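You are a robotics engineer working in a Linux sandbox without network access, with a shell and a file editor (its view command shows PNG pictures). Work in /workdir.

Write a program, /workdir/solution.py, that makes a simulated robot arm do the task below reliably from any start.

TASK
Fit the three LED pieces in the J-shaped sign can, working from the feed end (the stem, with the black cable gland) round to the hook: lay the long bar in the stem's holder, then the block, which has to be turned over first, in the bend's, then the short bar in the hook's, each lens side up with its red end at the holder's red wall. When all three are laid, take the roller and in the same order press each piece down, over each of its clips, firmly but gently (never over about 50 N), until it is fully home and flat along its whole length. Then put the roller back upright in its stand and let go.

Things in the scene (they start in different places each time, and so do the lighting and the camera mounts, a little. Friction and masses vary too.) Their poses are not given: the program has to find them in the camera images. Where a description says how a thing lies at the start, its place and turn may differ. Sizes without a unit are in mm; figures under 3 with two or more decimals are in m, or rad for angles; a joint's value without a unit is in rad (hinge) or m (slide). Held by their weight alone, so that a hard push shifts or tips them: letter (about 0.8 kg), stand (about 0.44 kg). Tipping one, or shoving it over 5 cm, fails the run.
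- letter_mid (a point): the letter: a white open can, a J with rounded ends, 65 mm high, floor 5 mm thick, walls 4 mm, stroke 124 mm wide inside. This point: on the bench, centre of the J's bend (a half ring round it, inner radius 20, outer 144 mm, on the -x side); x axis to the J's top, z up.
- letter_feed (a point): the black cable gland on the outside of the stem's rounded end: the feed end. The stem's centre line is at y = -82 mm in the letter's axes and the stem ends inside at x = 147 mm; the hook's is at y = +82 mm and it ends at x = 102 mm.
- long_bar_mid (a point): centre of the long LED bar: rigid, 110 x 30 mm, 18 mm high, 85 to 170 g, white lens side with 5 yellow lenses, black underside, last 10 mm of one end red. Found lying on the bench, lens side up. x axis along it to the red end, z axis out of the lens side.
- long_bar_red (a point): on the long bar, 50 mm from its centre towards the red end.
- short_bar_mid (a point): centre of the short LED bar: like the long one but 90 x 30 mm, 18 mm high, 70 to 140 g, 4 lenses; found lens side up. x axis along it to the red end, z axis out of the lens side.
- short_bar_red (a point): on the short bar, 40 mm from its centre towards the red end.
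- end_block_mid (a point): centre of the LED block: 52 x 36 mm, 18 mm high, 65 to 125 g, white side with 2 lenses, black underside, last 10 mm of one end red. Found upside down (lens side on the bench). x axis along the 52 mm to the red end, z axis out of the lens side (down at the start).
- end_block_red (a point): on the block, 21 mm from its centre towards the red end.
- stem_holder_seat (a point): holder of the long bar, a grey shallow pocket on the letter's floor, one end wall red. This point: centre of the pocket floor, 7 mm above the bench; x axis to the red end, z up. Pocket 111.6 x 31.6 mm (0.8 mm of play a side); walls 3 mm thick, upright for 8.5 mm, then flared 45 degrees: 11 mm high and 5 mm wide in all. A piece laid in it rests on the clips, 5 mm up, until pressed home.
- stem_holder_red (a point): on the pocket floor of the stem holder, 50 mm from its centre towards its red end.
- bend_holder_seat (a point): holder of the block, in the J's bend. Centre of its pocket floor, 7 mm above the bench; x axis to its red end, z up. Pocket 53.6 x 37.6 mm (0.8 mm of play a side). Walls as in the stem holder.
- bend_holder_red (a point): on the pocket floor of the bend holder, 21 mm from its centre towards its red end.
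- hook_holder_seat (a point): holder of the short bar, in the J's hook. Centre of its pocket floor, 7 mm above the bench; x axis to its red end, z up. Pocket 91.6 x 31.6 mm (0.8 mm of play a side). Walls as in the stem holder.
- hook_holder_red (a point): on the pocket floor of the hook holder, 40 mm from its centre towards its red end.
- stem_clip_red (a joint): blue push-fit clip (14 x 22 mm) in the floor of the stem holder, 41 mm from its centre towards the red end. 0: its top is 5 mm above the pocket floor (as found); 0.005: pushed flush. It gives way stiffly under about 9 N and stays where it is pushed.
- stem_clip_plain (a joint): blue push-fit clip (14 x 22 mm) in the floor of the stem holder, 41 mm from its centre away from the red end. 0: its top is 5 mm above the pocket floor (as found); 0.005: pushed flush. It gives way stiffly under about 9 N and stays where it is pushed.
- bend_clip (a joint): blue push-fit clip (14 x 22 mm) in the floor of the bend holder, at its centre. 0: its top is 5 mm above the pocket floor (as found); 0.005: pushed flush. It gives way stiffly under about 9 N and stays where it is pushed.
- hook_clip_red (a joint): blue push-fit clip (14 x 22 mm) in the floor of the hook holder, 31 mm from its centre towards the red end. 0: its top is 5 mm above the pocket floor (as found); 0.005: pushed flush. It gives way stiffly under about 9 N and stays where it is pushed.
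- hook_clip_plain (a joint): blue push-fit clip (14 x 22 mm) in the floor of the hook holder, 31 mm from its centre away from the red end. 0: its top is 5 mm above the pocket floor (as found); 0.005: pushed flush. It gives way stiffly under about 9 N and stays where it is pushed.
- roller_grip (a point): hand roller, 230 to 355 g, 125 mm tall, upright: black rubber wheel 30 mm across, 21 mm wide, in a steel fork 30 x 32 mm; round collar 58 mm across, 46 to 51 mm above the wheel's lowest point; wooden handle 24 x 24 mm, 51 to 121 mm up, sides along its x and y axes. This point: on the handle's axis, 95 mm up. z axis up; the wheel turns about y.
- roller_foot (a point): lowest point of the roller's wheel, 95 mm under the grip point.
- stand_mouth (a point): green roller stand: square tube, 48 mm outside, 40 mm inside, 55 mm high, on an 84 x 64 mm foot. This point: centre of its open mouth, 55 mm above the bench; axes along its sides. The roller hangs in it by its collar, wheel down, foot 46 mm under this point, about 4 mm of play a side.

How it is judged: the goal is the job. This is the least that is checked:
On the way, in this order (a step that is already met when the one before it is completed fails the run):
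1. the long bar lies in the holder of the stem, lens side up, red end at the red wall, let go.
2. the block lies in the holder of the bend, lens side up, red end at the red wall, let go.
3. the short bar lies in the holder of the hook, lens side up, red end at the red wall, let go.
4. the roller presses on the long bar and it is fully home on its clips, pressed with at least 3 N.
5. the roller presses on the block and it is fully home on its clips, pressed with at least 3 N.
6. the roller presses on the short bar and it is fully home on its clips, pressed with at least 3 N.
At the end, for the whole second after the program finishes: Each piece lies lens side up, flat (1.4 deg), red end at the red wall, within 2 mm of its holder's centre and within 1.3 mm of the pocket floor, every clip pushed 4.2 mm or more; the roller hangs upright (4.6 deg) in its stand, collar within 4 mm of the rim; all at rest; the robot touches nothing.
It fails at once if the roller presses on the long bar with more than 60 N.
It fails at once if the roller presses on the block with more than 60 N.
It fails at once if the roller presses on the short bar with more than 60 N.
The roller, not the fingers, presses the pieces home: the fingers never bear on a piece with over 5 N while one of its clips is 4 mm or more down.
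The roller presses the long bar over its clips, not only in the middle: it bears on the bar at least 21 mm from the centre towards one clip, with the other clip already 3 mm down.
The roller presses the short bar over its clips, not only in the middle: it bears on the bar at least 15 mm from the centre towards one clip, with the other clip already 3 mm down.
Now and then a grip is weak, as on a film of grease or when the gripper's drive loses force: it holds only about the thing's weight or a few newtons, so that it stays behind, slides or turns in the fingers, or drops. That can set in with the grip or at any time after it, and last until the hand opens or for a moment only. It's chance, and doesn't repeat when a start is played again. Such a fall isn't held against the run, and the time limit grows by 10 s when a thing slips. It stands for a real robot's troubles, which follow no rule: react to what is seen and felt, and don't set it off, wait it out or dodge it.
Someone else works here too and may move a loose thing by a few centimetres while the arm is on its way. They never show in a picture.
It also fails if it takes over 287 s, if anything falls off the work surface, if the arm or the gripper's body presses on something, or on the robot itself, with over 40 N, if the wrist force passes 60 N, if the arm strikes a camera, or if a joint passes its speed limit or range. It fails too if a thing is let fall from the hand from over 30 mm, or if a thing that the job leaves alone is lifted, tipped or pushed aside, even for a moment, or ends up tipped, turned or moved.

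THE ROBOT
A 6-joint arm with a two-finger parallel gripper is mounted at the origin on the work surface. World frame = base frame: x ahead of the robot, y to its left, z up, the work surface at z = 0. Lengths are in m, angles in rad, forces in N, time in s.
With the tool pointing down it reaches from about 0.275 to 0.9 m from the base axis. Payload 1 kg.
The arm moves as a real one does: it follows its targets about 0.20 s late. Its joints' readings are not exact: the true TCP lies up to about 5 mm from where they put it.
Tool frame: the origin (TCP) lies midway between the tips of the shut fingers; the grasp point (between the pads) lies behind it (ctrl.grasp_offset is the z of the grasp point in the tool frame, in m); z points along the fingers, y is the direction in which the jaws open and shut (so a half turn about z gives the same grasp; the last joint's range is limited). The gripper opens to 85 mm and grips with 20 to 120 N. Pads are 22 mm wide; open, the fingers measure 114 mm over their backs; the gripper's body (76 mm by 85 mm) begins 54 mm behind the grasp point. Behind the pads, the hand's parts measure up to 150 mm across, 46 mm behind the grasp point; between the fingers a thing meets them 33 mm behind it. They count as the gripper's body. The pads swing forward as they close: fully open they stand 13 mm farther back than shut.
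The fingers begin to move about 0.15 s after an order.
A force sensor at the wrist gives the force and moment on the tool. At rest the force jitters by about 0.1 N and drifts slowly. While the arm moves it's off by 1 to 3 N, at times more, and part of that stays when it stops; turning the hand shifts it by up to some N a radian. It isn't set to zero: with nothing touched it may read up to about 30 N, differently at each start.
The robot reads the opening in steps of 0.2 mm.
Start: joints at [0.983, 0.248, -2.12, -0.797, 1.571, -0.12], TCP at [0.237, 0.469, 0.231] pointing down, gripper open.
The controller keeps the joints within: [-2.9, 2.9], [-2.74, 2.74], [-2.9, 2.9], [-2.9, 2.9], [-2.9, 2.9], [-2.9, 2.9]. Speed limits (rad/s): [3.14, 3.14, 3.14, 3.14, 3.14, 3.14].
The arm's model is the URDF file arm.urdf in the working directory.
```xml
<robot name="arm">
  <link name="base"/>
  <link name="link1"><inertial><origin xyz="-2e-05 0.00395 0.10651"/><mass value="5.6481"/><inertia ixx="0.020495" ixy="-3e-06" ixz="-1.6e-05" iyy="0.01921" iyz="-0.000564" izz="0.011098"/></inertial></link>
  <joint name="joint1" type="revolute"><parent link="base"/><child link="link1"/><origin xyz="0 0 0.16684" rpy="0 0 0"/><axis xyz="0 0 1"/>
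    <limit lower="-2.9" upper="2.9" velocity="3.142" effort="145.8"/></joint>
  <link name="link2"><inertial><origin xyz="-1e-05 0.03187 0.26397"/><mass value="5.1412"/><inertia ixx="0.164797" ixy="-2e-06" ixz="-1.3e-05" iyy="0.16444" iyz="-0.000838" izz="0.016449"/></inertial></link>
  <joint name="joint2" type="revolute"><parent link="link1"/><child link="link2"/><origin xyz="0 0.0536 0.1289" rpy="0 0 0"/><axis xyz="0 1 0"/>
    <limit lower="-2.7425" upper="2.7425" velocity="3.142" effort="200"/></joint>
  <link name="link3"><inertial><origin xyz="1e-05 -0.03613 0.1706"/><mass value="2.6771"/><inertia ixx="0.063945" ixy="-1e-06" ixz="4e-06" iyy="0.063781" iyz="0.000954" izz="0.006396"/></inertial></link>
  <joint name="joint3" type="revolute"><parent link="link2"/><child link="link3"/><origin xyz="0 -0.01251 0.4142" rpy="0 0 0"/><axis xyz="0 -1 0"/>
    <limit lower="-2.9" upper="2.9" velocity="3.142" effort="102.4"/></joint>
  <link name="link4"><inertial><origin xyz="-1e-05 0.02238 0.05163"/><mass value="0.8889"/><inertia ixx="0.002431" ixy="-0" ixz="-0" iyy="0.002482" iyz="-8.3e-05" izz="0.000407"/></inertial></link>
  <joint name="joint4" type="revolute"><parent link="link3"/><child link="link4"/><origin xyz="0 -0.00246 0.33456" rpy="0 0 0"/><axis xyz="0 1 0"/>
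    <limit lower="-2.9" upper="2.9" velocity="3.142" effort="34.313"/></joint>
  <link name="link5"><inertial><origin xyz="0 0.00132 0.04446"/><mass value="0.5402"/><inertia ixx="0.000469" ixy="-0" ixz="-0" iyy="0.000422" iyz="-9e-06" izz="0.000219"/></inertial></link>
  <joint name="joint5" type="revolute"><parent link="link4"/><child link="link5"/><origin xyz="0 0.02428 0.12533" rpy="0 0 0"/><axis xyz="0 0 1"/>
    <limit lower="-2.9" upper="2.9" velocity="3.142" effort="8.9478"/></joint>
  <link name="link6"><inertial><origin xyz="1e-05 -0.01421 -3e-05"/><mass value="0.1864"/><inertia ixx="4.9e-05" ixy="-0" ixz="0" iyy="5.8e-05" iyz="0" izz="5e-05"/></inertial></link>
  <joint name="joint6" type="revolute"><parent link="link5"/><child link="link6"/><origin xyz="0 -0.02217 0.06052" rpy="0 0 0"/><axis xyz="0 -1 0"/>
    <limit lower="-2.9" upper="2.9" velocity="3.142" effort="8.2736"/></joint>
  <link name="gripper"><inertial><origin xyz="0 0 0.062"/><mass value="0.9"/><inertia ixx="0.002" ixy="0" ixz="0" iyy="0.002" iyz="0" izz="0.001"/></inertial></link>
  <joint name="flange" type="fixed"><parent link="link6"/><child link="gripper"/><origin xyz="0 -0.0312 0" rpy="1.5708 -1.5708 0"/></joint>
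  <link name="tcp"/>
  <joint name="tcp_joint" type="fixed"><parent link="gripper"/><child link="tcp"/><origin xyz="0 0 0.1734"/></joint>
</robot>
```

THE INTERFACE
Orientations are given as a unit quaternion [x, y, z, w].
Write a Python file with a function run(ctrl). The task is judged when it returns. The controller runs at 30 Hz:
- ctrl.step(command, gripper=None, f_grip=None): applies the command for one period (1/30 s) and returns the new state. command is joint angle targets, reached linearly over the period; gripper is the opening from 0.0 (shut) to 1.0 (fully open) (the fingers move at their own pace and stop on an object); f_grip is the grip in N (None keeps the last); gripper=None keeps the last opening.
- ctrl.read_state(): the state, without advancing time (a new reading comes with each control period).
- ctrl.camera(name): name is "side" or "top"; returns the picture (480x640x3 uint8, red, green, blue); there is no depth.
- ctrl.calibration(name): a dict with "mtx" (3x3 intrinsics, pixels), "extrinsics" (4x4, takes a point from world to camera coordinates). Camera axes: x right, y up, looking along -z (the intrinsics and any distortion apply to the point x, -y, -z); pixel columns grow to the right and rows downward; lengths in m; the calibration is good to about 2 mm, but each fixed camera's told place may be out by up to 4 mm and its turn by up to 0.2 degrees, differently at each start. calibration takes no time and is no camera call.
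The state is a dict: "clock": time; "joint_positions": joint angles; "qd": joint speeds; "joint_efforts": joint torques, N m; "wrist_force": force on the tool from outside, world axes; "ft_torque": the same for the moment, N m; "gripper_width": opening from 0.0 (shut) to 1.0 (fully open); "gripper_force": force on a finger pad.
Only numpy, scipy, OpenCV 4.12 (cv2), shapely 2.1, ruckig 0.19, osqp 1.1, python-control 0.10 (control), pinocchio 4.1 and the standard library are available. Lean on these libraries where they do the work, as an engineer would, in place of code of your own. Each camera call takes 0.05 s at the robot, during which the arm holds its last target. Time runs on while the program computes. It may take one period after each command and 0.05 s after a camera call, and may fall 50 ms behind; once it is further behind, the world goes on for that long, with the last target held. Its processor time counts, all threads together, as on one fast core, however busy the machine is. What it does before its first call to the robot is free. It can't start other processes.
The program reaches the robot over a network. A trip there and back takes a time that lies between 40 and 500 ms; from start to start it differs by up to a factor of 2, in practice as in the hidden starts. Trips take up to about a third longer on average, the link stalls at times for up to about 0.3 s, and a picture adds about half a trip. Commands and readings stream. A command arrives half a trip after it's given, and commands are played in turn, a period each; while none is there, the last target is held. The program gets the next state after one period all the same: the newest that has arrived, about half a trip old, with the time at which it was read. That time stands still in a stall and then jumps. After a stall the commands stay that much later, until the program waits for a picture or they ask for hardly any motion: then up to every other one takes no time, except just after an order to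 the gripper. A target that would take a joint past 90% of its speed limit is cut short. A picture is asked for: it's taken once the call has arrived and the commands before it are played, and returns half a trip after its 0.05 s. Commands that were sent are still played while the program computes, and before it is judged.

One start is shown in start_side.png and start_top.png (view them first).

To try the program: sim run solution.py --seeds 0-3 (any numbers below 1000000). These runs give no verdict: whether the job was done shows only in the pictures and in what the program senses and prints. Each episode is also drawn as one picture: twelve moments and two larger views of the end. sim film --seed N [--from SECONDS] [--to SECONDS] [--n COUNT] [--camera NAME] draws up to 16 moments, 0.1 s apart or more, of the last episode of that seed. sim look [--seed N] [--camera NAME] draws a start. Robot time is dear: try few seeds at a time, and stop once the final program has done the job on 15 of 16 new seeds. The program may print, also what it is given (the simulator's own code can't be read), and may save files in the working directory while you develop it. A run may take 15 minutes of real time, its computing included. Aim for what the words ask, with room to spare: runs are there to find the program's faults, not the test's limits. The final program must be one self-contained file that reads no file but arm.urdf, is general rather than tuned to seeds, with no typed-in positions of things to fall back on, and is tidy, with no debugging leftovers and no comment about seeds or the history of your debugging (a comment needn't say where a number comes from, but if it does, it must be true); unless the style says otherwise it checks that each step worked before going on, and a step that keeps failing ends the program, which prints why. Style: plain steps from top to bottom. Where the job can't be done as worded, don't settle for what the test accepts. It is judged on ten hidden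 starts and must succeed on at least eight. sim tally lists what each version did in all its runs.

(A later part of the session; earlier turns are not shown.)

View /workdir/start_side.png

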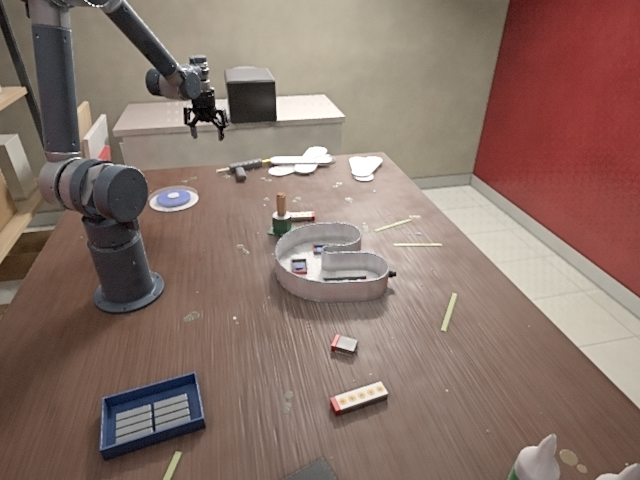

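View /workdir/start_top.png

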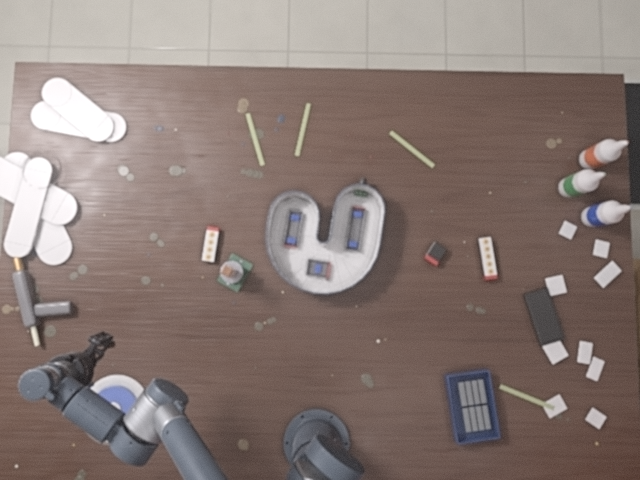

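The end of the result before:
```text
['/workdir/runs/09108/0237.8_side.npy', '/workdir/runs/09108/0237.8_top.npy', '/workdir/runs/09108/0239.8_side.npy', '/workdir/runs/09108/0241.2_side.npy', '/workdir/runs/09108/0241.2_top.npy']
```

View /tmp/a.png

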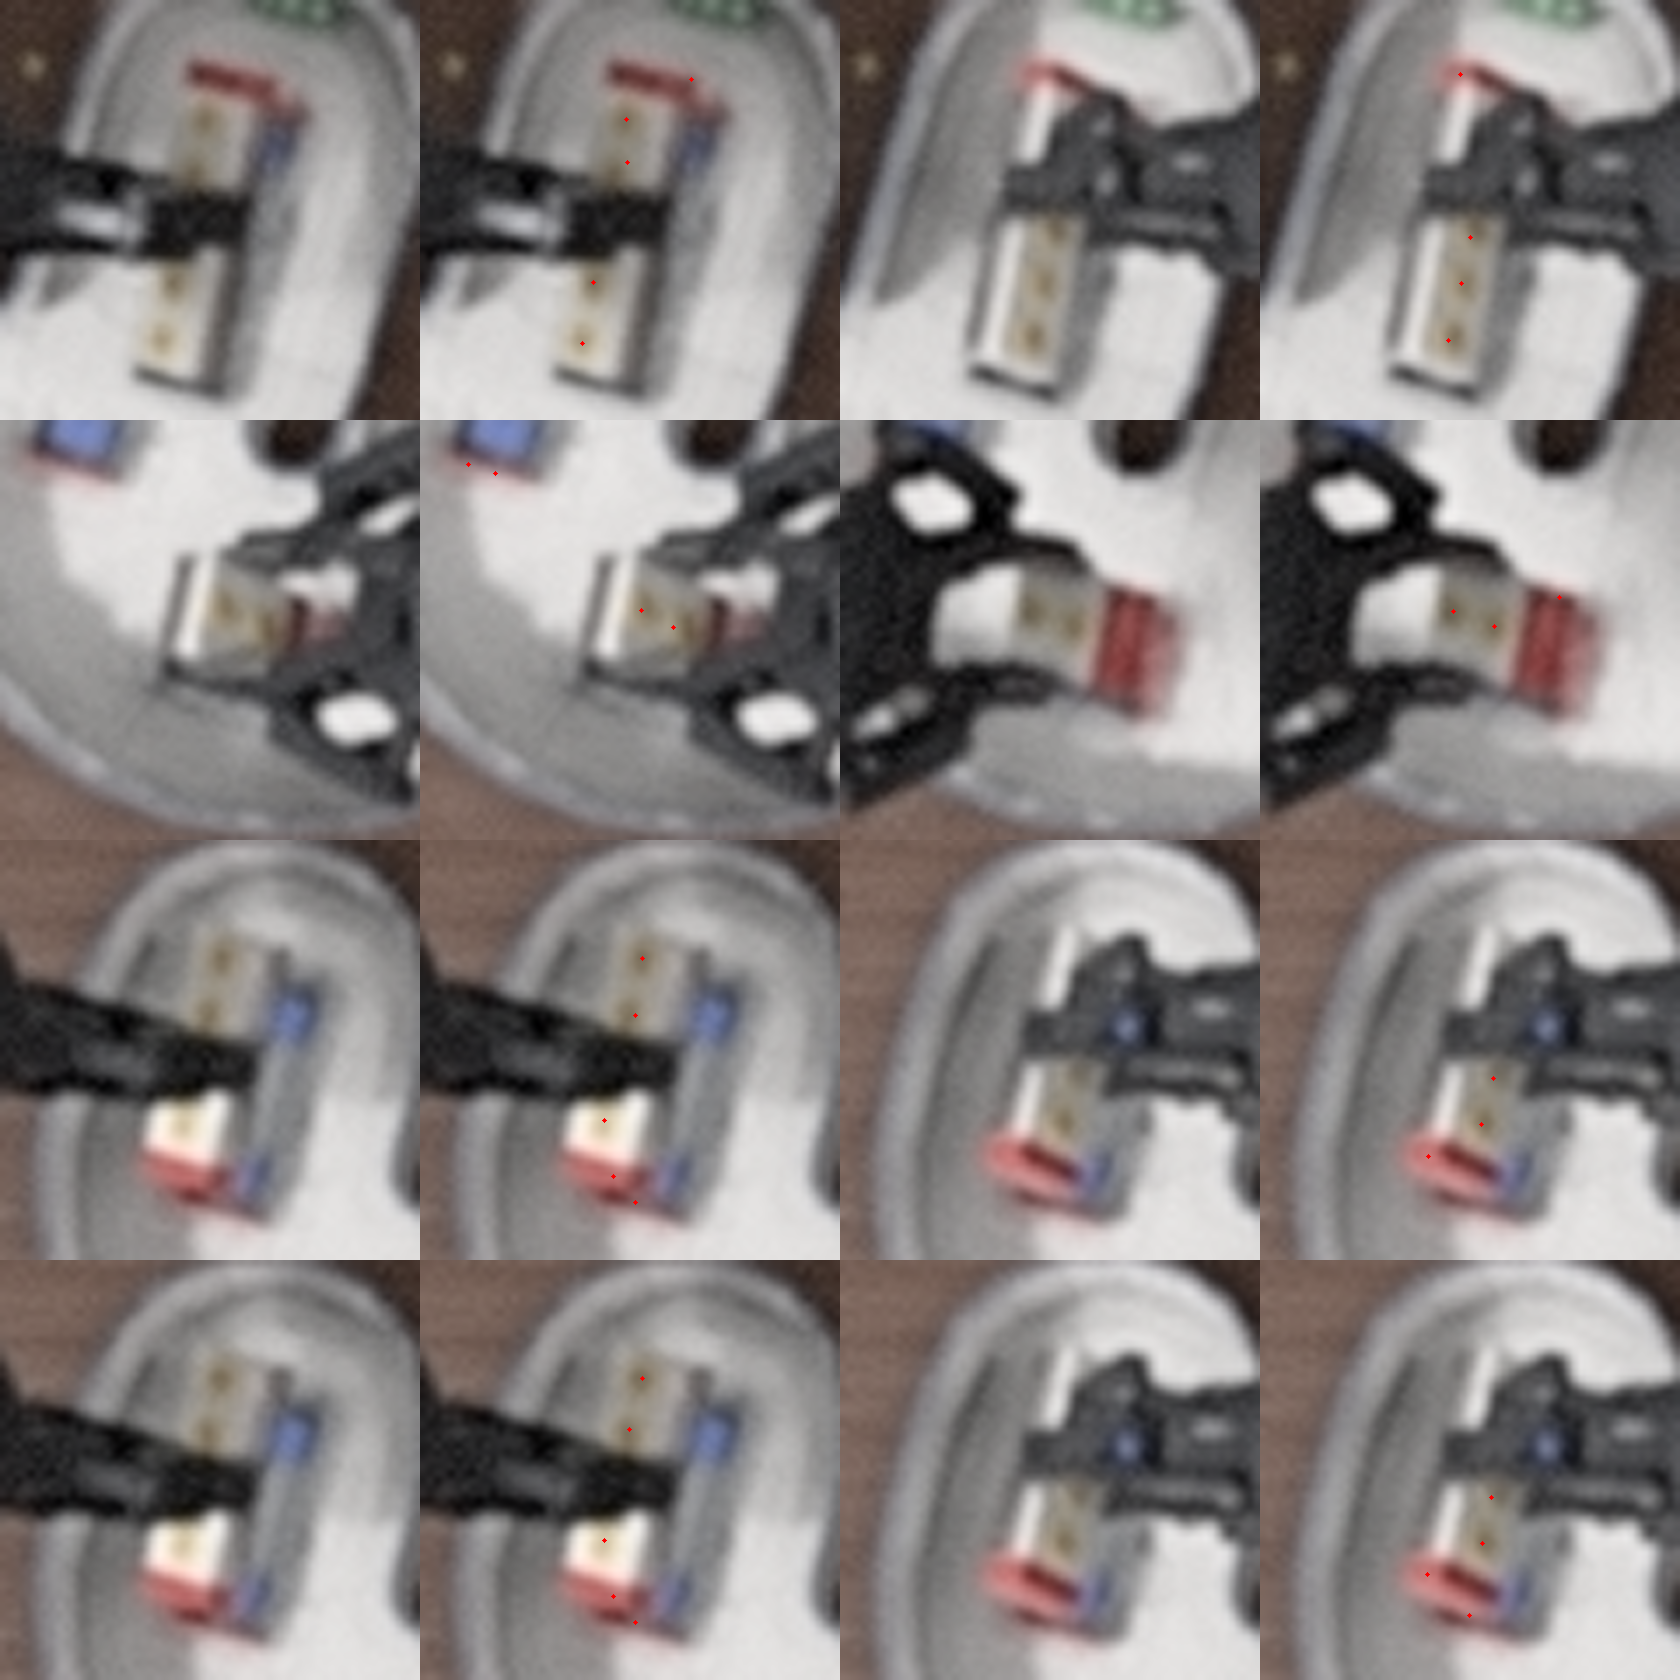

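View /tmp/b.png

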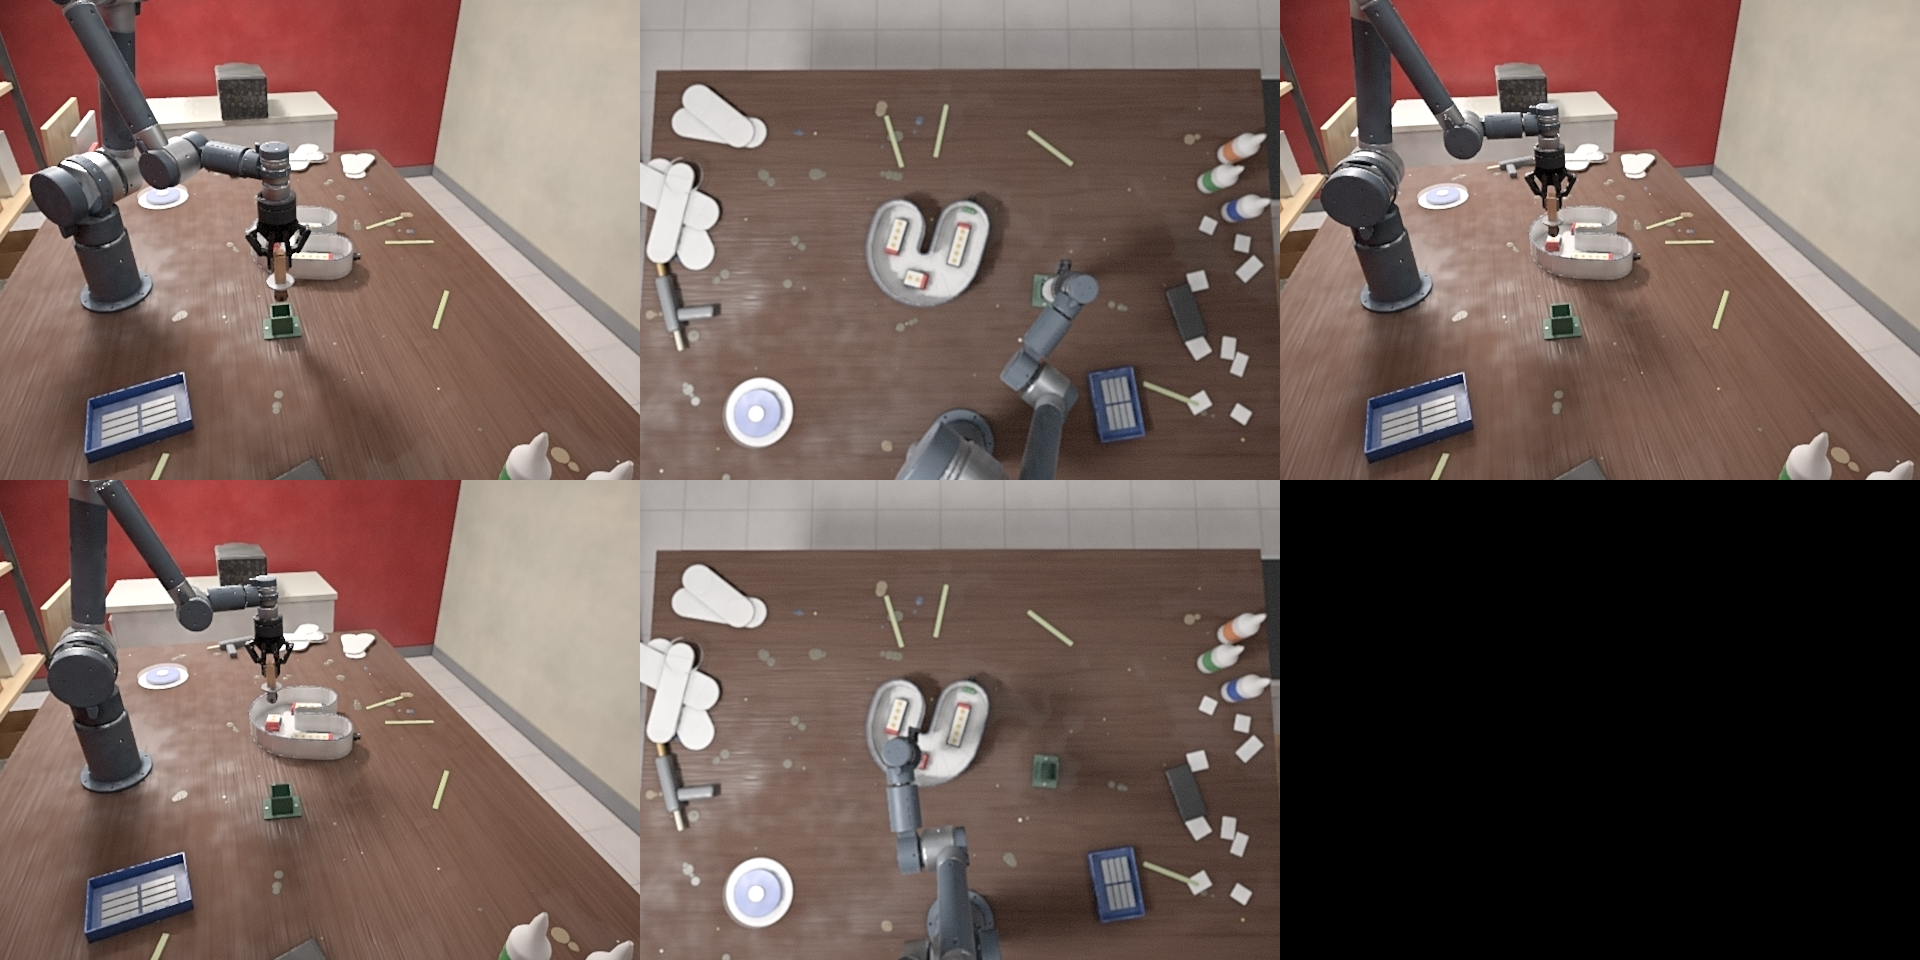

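```bash
cd /workdir; cat > steps.py <<'E'
import sys,numpy as np
np.set_printoptions(precision=2,suppress=True,linewidth=200)
L=np.fromfile(f'runs/{sys.argv[1]}/steps.bin').reshape(-1,18); a,b=float(sys.argv[2]),float(sys.argv[3]); n=int(sys.argv[4]) if len(sys.argv)>4 else 2
L=L[(L[:,0]>=a)&(L[:,0]<=b)]
for r in L[::n]: print('%.2f'%r[0],r[1:4]*1e3,r[4:7]-L[0,4:7],r[7:10]-L[0,7:10],r[10:12]*[85,1])
E
python steps.py 09108 50.6 53 2; echo; python steps.py 09108 19.5 22.5 3
python - <<'E'
import numpy as np,cv2
a=np.load('/workdir/runs/09108/0237.8_side.npy')[230:345,240:330,::-1]; b=np.load('/workdir/runs/09108/0241.2_side.npy')[130:245,225:315,::-1]
cv2.imwrite('/tmp/b.png',cv2.resize(np.hstack([a,b]),None,fx=8,fy=8,interpolation=cv2.INTER_CUBIC))
E
```

View /tmp/b.png

```text
50.62 [ 516.13 -404.67   29.27] [0. 0. 0.] [0. 0. 0.] [50.48 44.32]
50.68 [ 516.34 -404.82   28.58] [0.28 0.16 0.4 ] [-0.01  0.    0.01] [50.48 44.32]
50.73 [ 516.47 -404.89   28.31] [ 0.28 -0.13  0.58] [-0.01 -0.    0.01] [50.48 44.32]
50.73 [ 516.47 -404.89   28.31] [ 0.28 -0.13  0.58] [-0.01 -0.    0.01] [50.48 44.32]
50.89 [ 517.05 -405.2    28.21] [ 0.03 -0.13  0.33] [-0.    0.02  0.02] [50.48 44.32]
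50.95 [ 517.24 -405.31   28.27] [ 0.22 -0.17  0.36] [-0.02  0.    0.02] [50.48 44.32]
51.02 [ 517.3  -405.34   28.2 ] [ 0.26 -0.25  0.32] [-0.02  0.02  0.01] [50.48 44.32]
51.08 [ 517.31 -405.35   28.14] [ 0.18 -0.21  0.3 ] [-0.01 -0.    0.01] [50.48 44.32]
51.15 [ 517.35 -405.37   28.12] [ 0.21 -0.25  0.3 ] [-0.02  0.01  0.  ] [50.48 44.32]
51.23 [ 517.38 -405.44   28.07] [ 0.28 -0.21  0.39] [-0.01  0.02  0.02] [50.8  35.44]
51.29 [ 517.43 -405.56   27.91] [ 0.09 -0.29  1.  ] [-0.06  0.06  0.01] [51.59  8.38]
51.36 [ 517.58 -405.62   27.76] [ 0.15 -0.06  1.09] [-0.07  0.11 -0.01] [51.59  7.4 ]
51.42 [ 517.77 -405.74   27.64] [0.24 0.34 1.8 ] [-0.09  0.16 -0.03] [51.59  7.47]
51.49 [ 517.8  -405.86   27.43] [0.26 0.47 2.11] [-0.1   0.2  -0.04] [51.59  7.54]
51.56 [ 517.78 -405.87   27.13] [0.46 0.14 2.02] [-0.15  0.17  0.  ] [51.59  7.41]
51.62 [ 517.76 -405.88   26.91] [ 0.56 -0.04  2.21] [-0.15  0.15  0.03] [51.59  7.4 ]
51.69 [ 517.74 -405.89   26.71] [ 0.57 -0.18  2.24] [-0.17  0.14  0.05] [51.59  7.4 ]
51.75 [ 517.72 -405.91   26.5 ] [ 0.67 -0.34  2.12] [-0.17  0.12  0.06] [51.59  7.4 ]
51.83 [ 517.84 -406.14   26.72] [0.17 1.02 4.99] [-0.16  0.57 -0.14] [50.33 46.94]
51.89 [ 517.86 -406.17   26.72] [-0.57  1.42  6.21] [-0.22  0.81 -0.22] [50.33 46.99]
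51.95 [ 517.9  -406.29   26.72] [-0.56  1.5   6.88] [-0.22  0.89 -0.25] [50.33 47.09]
52.02 [ 517.92 -406.32   26.72] [-0.64  1.52  7.24] [-0.26  0.96 -0.26] [50.33 47.09]
52.09 [ 517.91 -406.32   26.72] [-0.7   1.52  7.07] [-0.25  0.93 -0.25] [50.33 47.09]
52.16 [ 517.91 -406.32   26.72] [-0.59  1.45  7.1 ] [-0.25  0.94 -0.24] [50.33 47.09]
52.23 [ 517.91 -406.32   26.72] [-0.63  1.57  7.04] [-0.25  0.94 -0.23] [50.33 47.09]
52.28 [ 517.99 -405.9    26.14] [ 0.78 -0.56  2.47] [-0.16  0.15  0.05] [52.86  0.  ]
52.36 [ 516.92 -404.94   24.55] [-0.52  0.25  0.28] [-0.05  0.13 -0.03] [63.3  0. ]
52.42 [ 517.76 -405.39   25.56] [ 0.34 -0.59  2.19] [-0.11  0.14  0.01] [71.53  0.  ]
52.48 [ 517.78 -405.63   25.73] [ 0.65 -0.77  1.88] [-0.13  0.12  0.04] [75.33  0.  ]
52.56 [ 517.2  -405.04   24.91] [ 0.24 -0.17  0.88] [-0.07  0.11  0.01] [75.33  0.  ]
52.62 [ 517.56 -405.35   25.71] [ 0.36 -0.11  1.5 ] [-0.1   0.12  0.01] [75.33  0.  ]
52.69 [ 517.74 -405.54   26.48] [ 0.48 -0.3   1.28] [-0.12  0.14  0.02] [75.33  0.  ]
52.76 [ 517.73 -405.38   26.63] [ 0.4  -0.01  1.12] [-0.1   0.13  0.01] [75.33  0.  ]
52.83 [ 517.71 -405.52   26.9 ] [ 0.4  -0.34  1.22] [-0.12  0.13  0.02] [75.33  0.  ]
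52.88 [ 517.74 -405.48   27.14] [ 0.42 -0.28  1.33] [-0.09  0.12  0.02] [75.33  0.  ]
52.96 [ 517.59 -405.34   27.96] [ 0.29 -0.34  1.06] [-0.09  0.11  0.  ] [75.33  0.  ]

19.52 [516.02   0.29  26.92] [0. 0. 0.] [0. 0. 0.] [28.49 42.55]
19.61 [516.02   0.29  26.66] [ 0.11  0.16 -0.21] [0. 0. 0.] [28.49 42.55]
19.72 [516.02   0.29  26.35] [-0.06  0.05  0.07] [-0.   -0.01  0.01] [28.49 42.56]
19.81 [516.02   0.29  26.1 ] [ 0.13  0.06 -0.1 ] [ 0.   -0.    0.01] [28.49 42.55]
19.91 [516.02   0.29  25.82] [-0.02 -0.01 -0.05] [ 0.01 -0.    0.01] [28.49 42.56]
20.02 [516.02   0.29  25.52] [ 0.    0.1  -0.12] [ 0. -0. -0.] [28.49 42.56]
20.12 [516.02   0.29  25.24] [-0.02  0.07  0.04] [ 0.   -0.01  0.  ] [28.49 42.57]
20.22 [516.02   0.29  24.96] [-0.1   0.04  0.04] [0.   0.01 0.01] [28.49 42.56]
20.32 [516.04   0.24  24.71] [ 0.03 -0.07  0.13] [-0.01 -0.   -0.01] [28.49 42.57]
20.41 [516.09   0.17  24.52] [-0.14 -0.1   0.34] [-0.05  0.01 -0.01] [28.49 42.59]
20.51 [516.14   0.08  24.3 ] [-0.16 -0.43  0.53] [-0.11  0.01 -0.03] [28.49 42.63]
20.61 [516.18  -0.01  24.11] [-0.13 -0.59  0.89] [-0.12  0.01 -0.03] [28.49 42.65]
20.71 [516.2   -0.09  23.94] [-0.26 -0.72  1.08] [-0.15  0.02 -0.02] [28.49 42.69]
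20.82 [516.22  -0.16  23.76] [-0.45 -0.97  1.64] [-0.21  0.04 -0.04] [28.49 42.75]
20.92 [516.23  -0.14  23.64] [-1.05 -1.11  2.42] [-0.24  0.09 -0.06] [28.49 42.84]
21.01 [516.24  -0.14  23.57] [-1.54 -1.33  3.38] [-0.26  0.19 -0.07] [28.49 42.94]
21.11 [516.25  -0.14  23.5 ] [-1.7  -1.59  4.25] [-0.31  0.23 -0.06] [28.49 43.02]
21.22 [516.25  -0.14  23.45] [-1.87 -1.82  4.84] [-0.34  0.27 -0.07] [28.49 43.09]
21.32 [516.26  -0.14  23.43] [-2.09 -1.82  4.81] [-0.38  0.29 -0.06] [28.49 43.11]
21.41 [516.26  -0.13  23.43] [-2.19 -1.82  5.09] [-0.39  0.29 -0.07] [28.49 43.11]
21.51 [516.25  -0.12  23.42] [-2.19 -2.06  4.99] [-0.43  0.3  -0.08] [28.49 43.11]
21.62 [516.25  -0.11  23.52] [-0.97 -2.14  3.19] [-0.48  0.08 -0.08] [28.49 42.93]
21.72 [515.93   0.42  24.39] [-0.39 -1.43  0.8 ] [-0.32  0.02 -0.07] [28.49 42.65]
21.81 [516.11   0.96  25.39] [ 0.05 -0.18  0.14] [-0.08  0.   -0.03] [28.49 42.57]
21.92 [515.95   1.16  25.74] [-0.2  -0.04  0.15] [-0.03  0.02 -0.01] [28.49 42.57]
22.01 [516.64   1.15  26.08] [ 0.03  0.26 -0.04] [-0.  0.  0.] [28.49 42.56]
22.12 [517.27   0.81  26.48] [ 0.1  -0.04 -0.14] [-0.    0.01 -0.01] [28.49 42.56]
22.15 [517.34   0.74  26.53] [-0.08  0.1  -0.29] [-0.03 -0.   -0.  ] [28.49 42.56]
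22.15 [517.34   0.74  26.53] [-0.08  0.1  -0.29] [-0.03 -0.   -0.  ] [28.49 42.56]
22.41 [517.64   0.38  26.8 ] [ 0.01  0.13 -0.21] [-0.    0.    0.01] [28.49 42.56]
```

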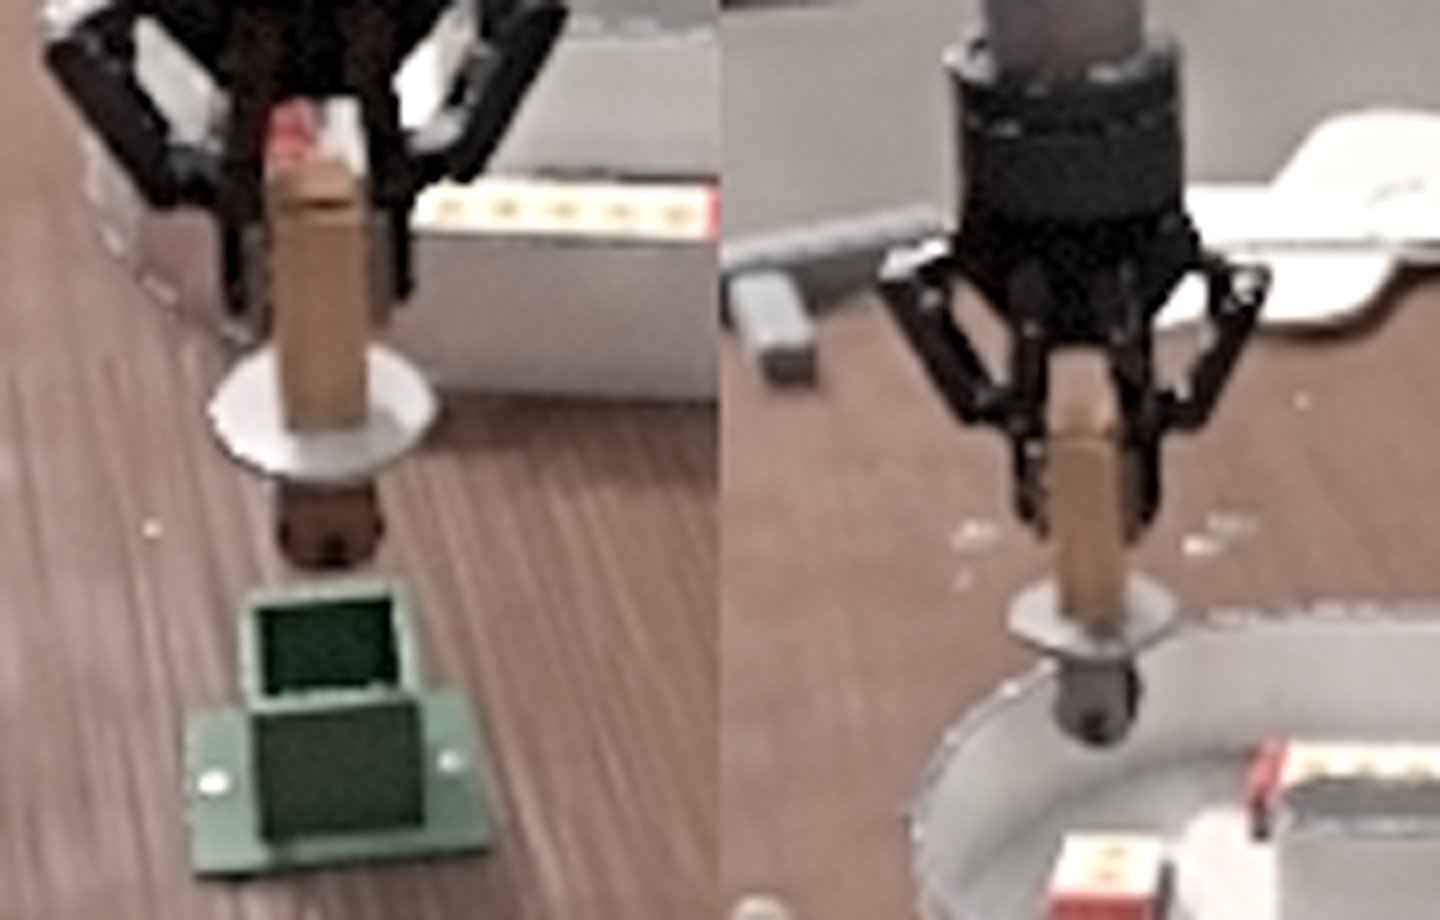

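```bash
cd /workdir; cat > /tmp/f.py <<'E'
import sys,glob,pickle
sys.path.insert(0,'/workdir')
import dev
from dev import *
np.set_printoptions(precision=2,suppress=True,linewidth=200)
d='runs/09108'; cam=Camera(pickle.load(open(d+'/cal.pkl','rb'))['top']); P={p.name:p for p in PIECES}
def mk(s,dog,norm):
    def f(image):
        r,g,b=cv2.split(image); y=(g-b)
        if norm: y=y*200/(blur(g,1.5)+30)
        return blur(y,s)-(blur(y,dog) if dog else 0)
    return f
fs={'old':lensness,'a':mk(1.3,4,1),'b':mk(1.7,4,1),'c':mk(1.5,0,1),'d':mk(1.5,4,0)}
rows=[]
for f in sorted(glob.glob(d+'/*show.pkl')):
    s=pickle.load(open(f,'rb')); p=P[s['piece']]; row=[]; print(f[-16:],p.name)
    for name,fn in fs.items():
        dev.lensness=fn; o=[]
        for T,im in zip(s['tools'],s['images']):
            pred=cam.project(carry(T@s['in_hand'],p.lenses)); seen=lens_pixels(im.astype('f4'))
            e=seen[np.linalg.norm(pred[:,None]-seen,axis=2).argmin(1)]-pred
            o.append(' '.join('(%5.2f %5.2f)'%tuple(x) if np.abs(x).max()<3.5 else '(           )' for x in e))
            if name=='b':
                u,v=cam.project((T@s['in_hand'])[:3,3]).astype(int); c=fn(im.astype('f4'))[v-25:v+25,u-20:u+20]; row.append(cv2.resize(np.clip(c*8+60,0,255).astype('u1'),None,fx=5,fy=5))
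        print('  ',name.ljust(3),' || '.join(o))
    rows.append(np.vstack(row))
cv2.imwrite('/tmp/a.png',np.hstack(rows))
E
python /tmp/f.py
```

View /tmp/a.png

```text
/0014.1_show.pkl long bar
   old (-1.45  0.46) (-1.50 -0.31) (           ) ( 0.04 -1.64) (-1.83  0.12) || (-2.34  0.47) (-2.27  0.15) (-2.63  1.11) (           ) (           )
   a   (-1.40  0.45) (-1.39 -1.15) (           ) (-1.74  0.36) (-1.68  0.09) || (-2.16  0.29) (-2.16  0.16) (-2.23  0.37) (           ) (           )
   b   (-1.39  0.44) (-1.39 -1.10) (           ) (-1.68  0.28) (-1.63  0.09) || (-2.15  0.24) (-2.17  0.15) (-2.24  0.45) (           ) (           )
   c   (-1.29  0.04) (-1.36 -0.50) (           ) (-1.61 -0.29) (-1.80  0.36) || (-2.06 -0.14) (-2.21  0.19) (-2.40  0.99) (           ) (           )
   d   (-1.37  0.40) (-1.49 -0.24) (           ) (-1.48 -0.52) (-1.62  0.10) || (-2.34  0.39) (-2.30  0.15) (-2.47  0.90) (           ) (           )
/0091.6_show.pkl block
   old ( 2.38 -1.80) ( 0.86 -1.97) || ( 3.39 -2.19) ( 3.15 -2.28)
   a   ( 2.94 -1.66) ( 2.77 -1.50) || (           ) ( 3.38 -2.29)
   b   ( 3.19 -1.59) ( 2.53 -1.68) || (           ) ( 3.27 -2.30)
   c   (           ) ( 2.05 -1.94) || (           ) ( 2.97 -2.46)
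   d   ( 2.68 -1.77) ( 1.96 -1.91) || (           ) ( 3.27 -2.19)
/0117.5_show.pkl short bar
   old ( 0.47 -0.42) ( 1.31 -0.18) (           ) ( 0.35 -0.91) || (           ) (           ) (-0.20  1.11) (-0.01  0.10)
   a   ( 0.49 -0.31) ( 0.29  0.77) (           ) ( 0.31 -1.63) || (           ) (           ) ( 0.05  1.25) (-0.04  0.43)
   b   ( 0.50 -0.24) ( 0.36  0.75) (           ) ( 0.30 -1.51) || (           ) (           ) ( 0.05  1.51) (-0.03  0.43)
   c   ( 0.27  0.04) ( 0.13  0.32) (           ) ( 0.30 -1.39) || (           ) (           ) (           ) (-0.23 -0.24)
   d   ( 0.49 -0.27) ( 0.50 -0.08) (           ) ( 0.38 -0.49) || (           ) (           ) (           ) (-0.19  0.32)
/0141.3_show.pkl short bar
   old ( 0.44 -0.44) ( 0.38 -1.03) (           ) ( 0.37 -0.91) || (           ) (           ) (-0.40  1.01) ( 0.13  0.02)
   a   ( 0.43 -0.28) ( 0.25  0.85) (           ) ( 0.34 -1.55) || (           ) (           ) ( 0.27  1.02) ( 0.08  0.40)
   b   ( 0.47 -0.23) ( 0.32  0.83) (           ) ( 0.33 -1.47) || (           ) (           ) ( 0.04  1.26) ( 0.09  0.40)
   c   ( 0.26  0.03) ( 0.17  0.37) (           ) ( 0.31 -1.38) || (           ) (           ) (           ) (-0.11 -0.32)
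   d   ( 0.46 -0.26) ( 0.55 -0.08) (           ) ( 0.41 -0.48) || (           ) (           ) (           ) (-0.05  0.28)
/0166.2_show.pkl short bar
   old ( 0.45 -0.47) ( 0.37 -1.02) (           ) ( 0.37 -0.94) || (           ) (           ) (-0.15  1.02) (-0.01  0.18)
   a   ( 0.48 -0.29) ( 0.23  0.92) (           ) ( 0.33 -1.57) || (           ) (           ) ( 0.07  1.05) (-0.12  0.47)
   b   ( 0.51 -0.22) ( 0.31  0.87) (           ) ( 0.33 -1.51) || (           ) (           ) ( 0.06  1.29) (-0.03  0.46)
   c   ( 0.29  0.06) ( 0.16  0.45) (           ) ( 0.29 -1.46) || (           ) (           ) (           ) (-0.23 -0.20)
   d   ( 0.50 -0.26) ( 0.54 -0.05) (           ) ( 0.41 -0.53) || (           ) (           ) (           ) (-0.19  0.35)
/0190.8_show.pkl short bar
   old ( 0.47 -0.42) ( 0.40 -1.04) (           ) ( 0.37 -0.93) || (           ) (           ) (-0.38  0.97) ( 0.01  0.12)
   a   ( 0.45 -0.29) ( 0.26  1.00) (           ) ( 0.32 -1.52) || (           ) (           ) ( 0.31  0.95) (-0.11  0.47)
   b   ( 0.49 -0.22) ( 0.34  0.94) (           ) ( 0.32 -1.45) || (           ) (           ) ( 0.09  1.27) (-0.13  0.47)
   c   ( 0.28  0.05) ( 0.23  0.43) (           ) ( 0.31 -1.27) || (           ) (           ) (           ) (-0.22 -0.22)
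   d   ( 0.49 -0.25) ( 0.57  0.02) (           ) ( 0.39 -0.51) || (           ) (           ) (           ) (-0.19  0.34)
/0215.8_show.pkl short bar
   old ( 0.47 -0.45) ( 1.29 -0.16) (           ) ( 0.35 -0.93) || (           ) (           ) (-0.09  1.90) ( 0.09 -0.10)
   a   ( 0.50 -0.33) ( 0.16  0.94) (           ) ( 0.30 -1.67) || (           ) (           ) ( 0.12  1.07) ( 0.03  0.35)
   b   ( 0.52 -0.29) ( 0.25  0.87) (           ) ( 0.30 -1.55) || (           ) (           ) ( 0.09  1.36) ( 0.04  0.35)
   c   ( 0.28 -0.04) ( 0.11  0.45) (           ) ( 0.27 -1.45) || (           ) (           ) (           ) (-0.15 -0.38)
   d   ( 0.51 -0.33) ( 0.51 -0.03) (           ) ( 0.39 -0.52) || (           ) (           ) (           ) (-0.10  0.23)
```

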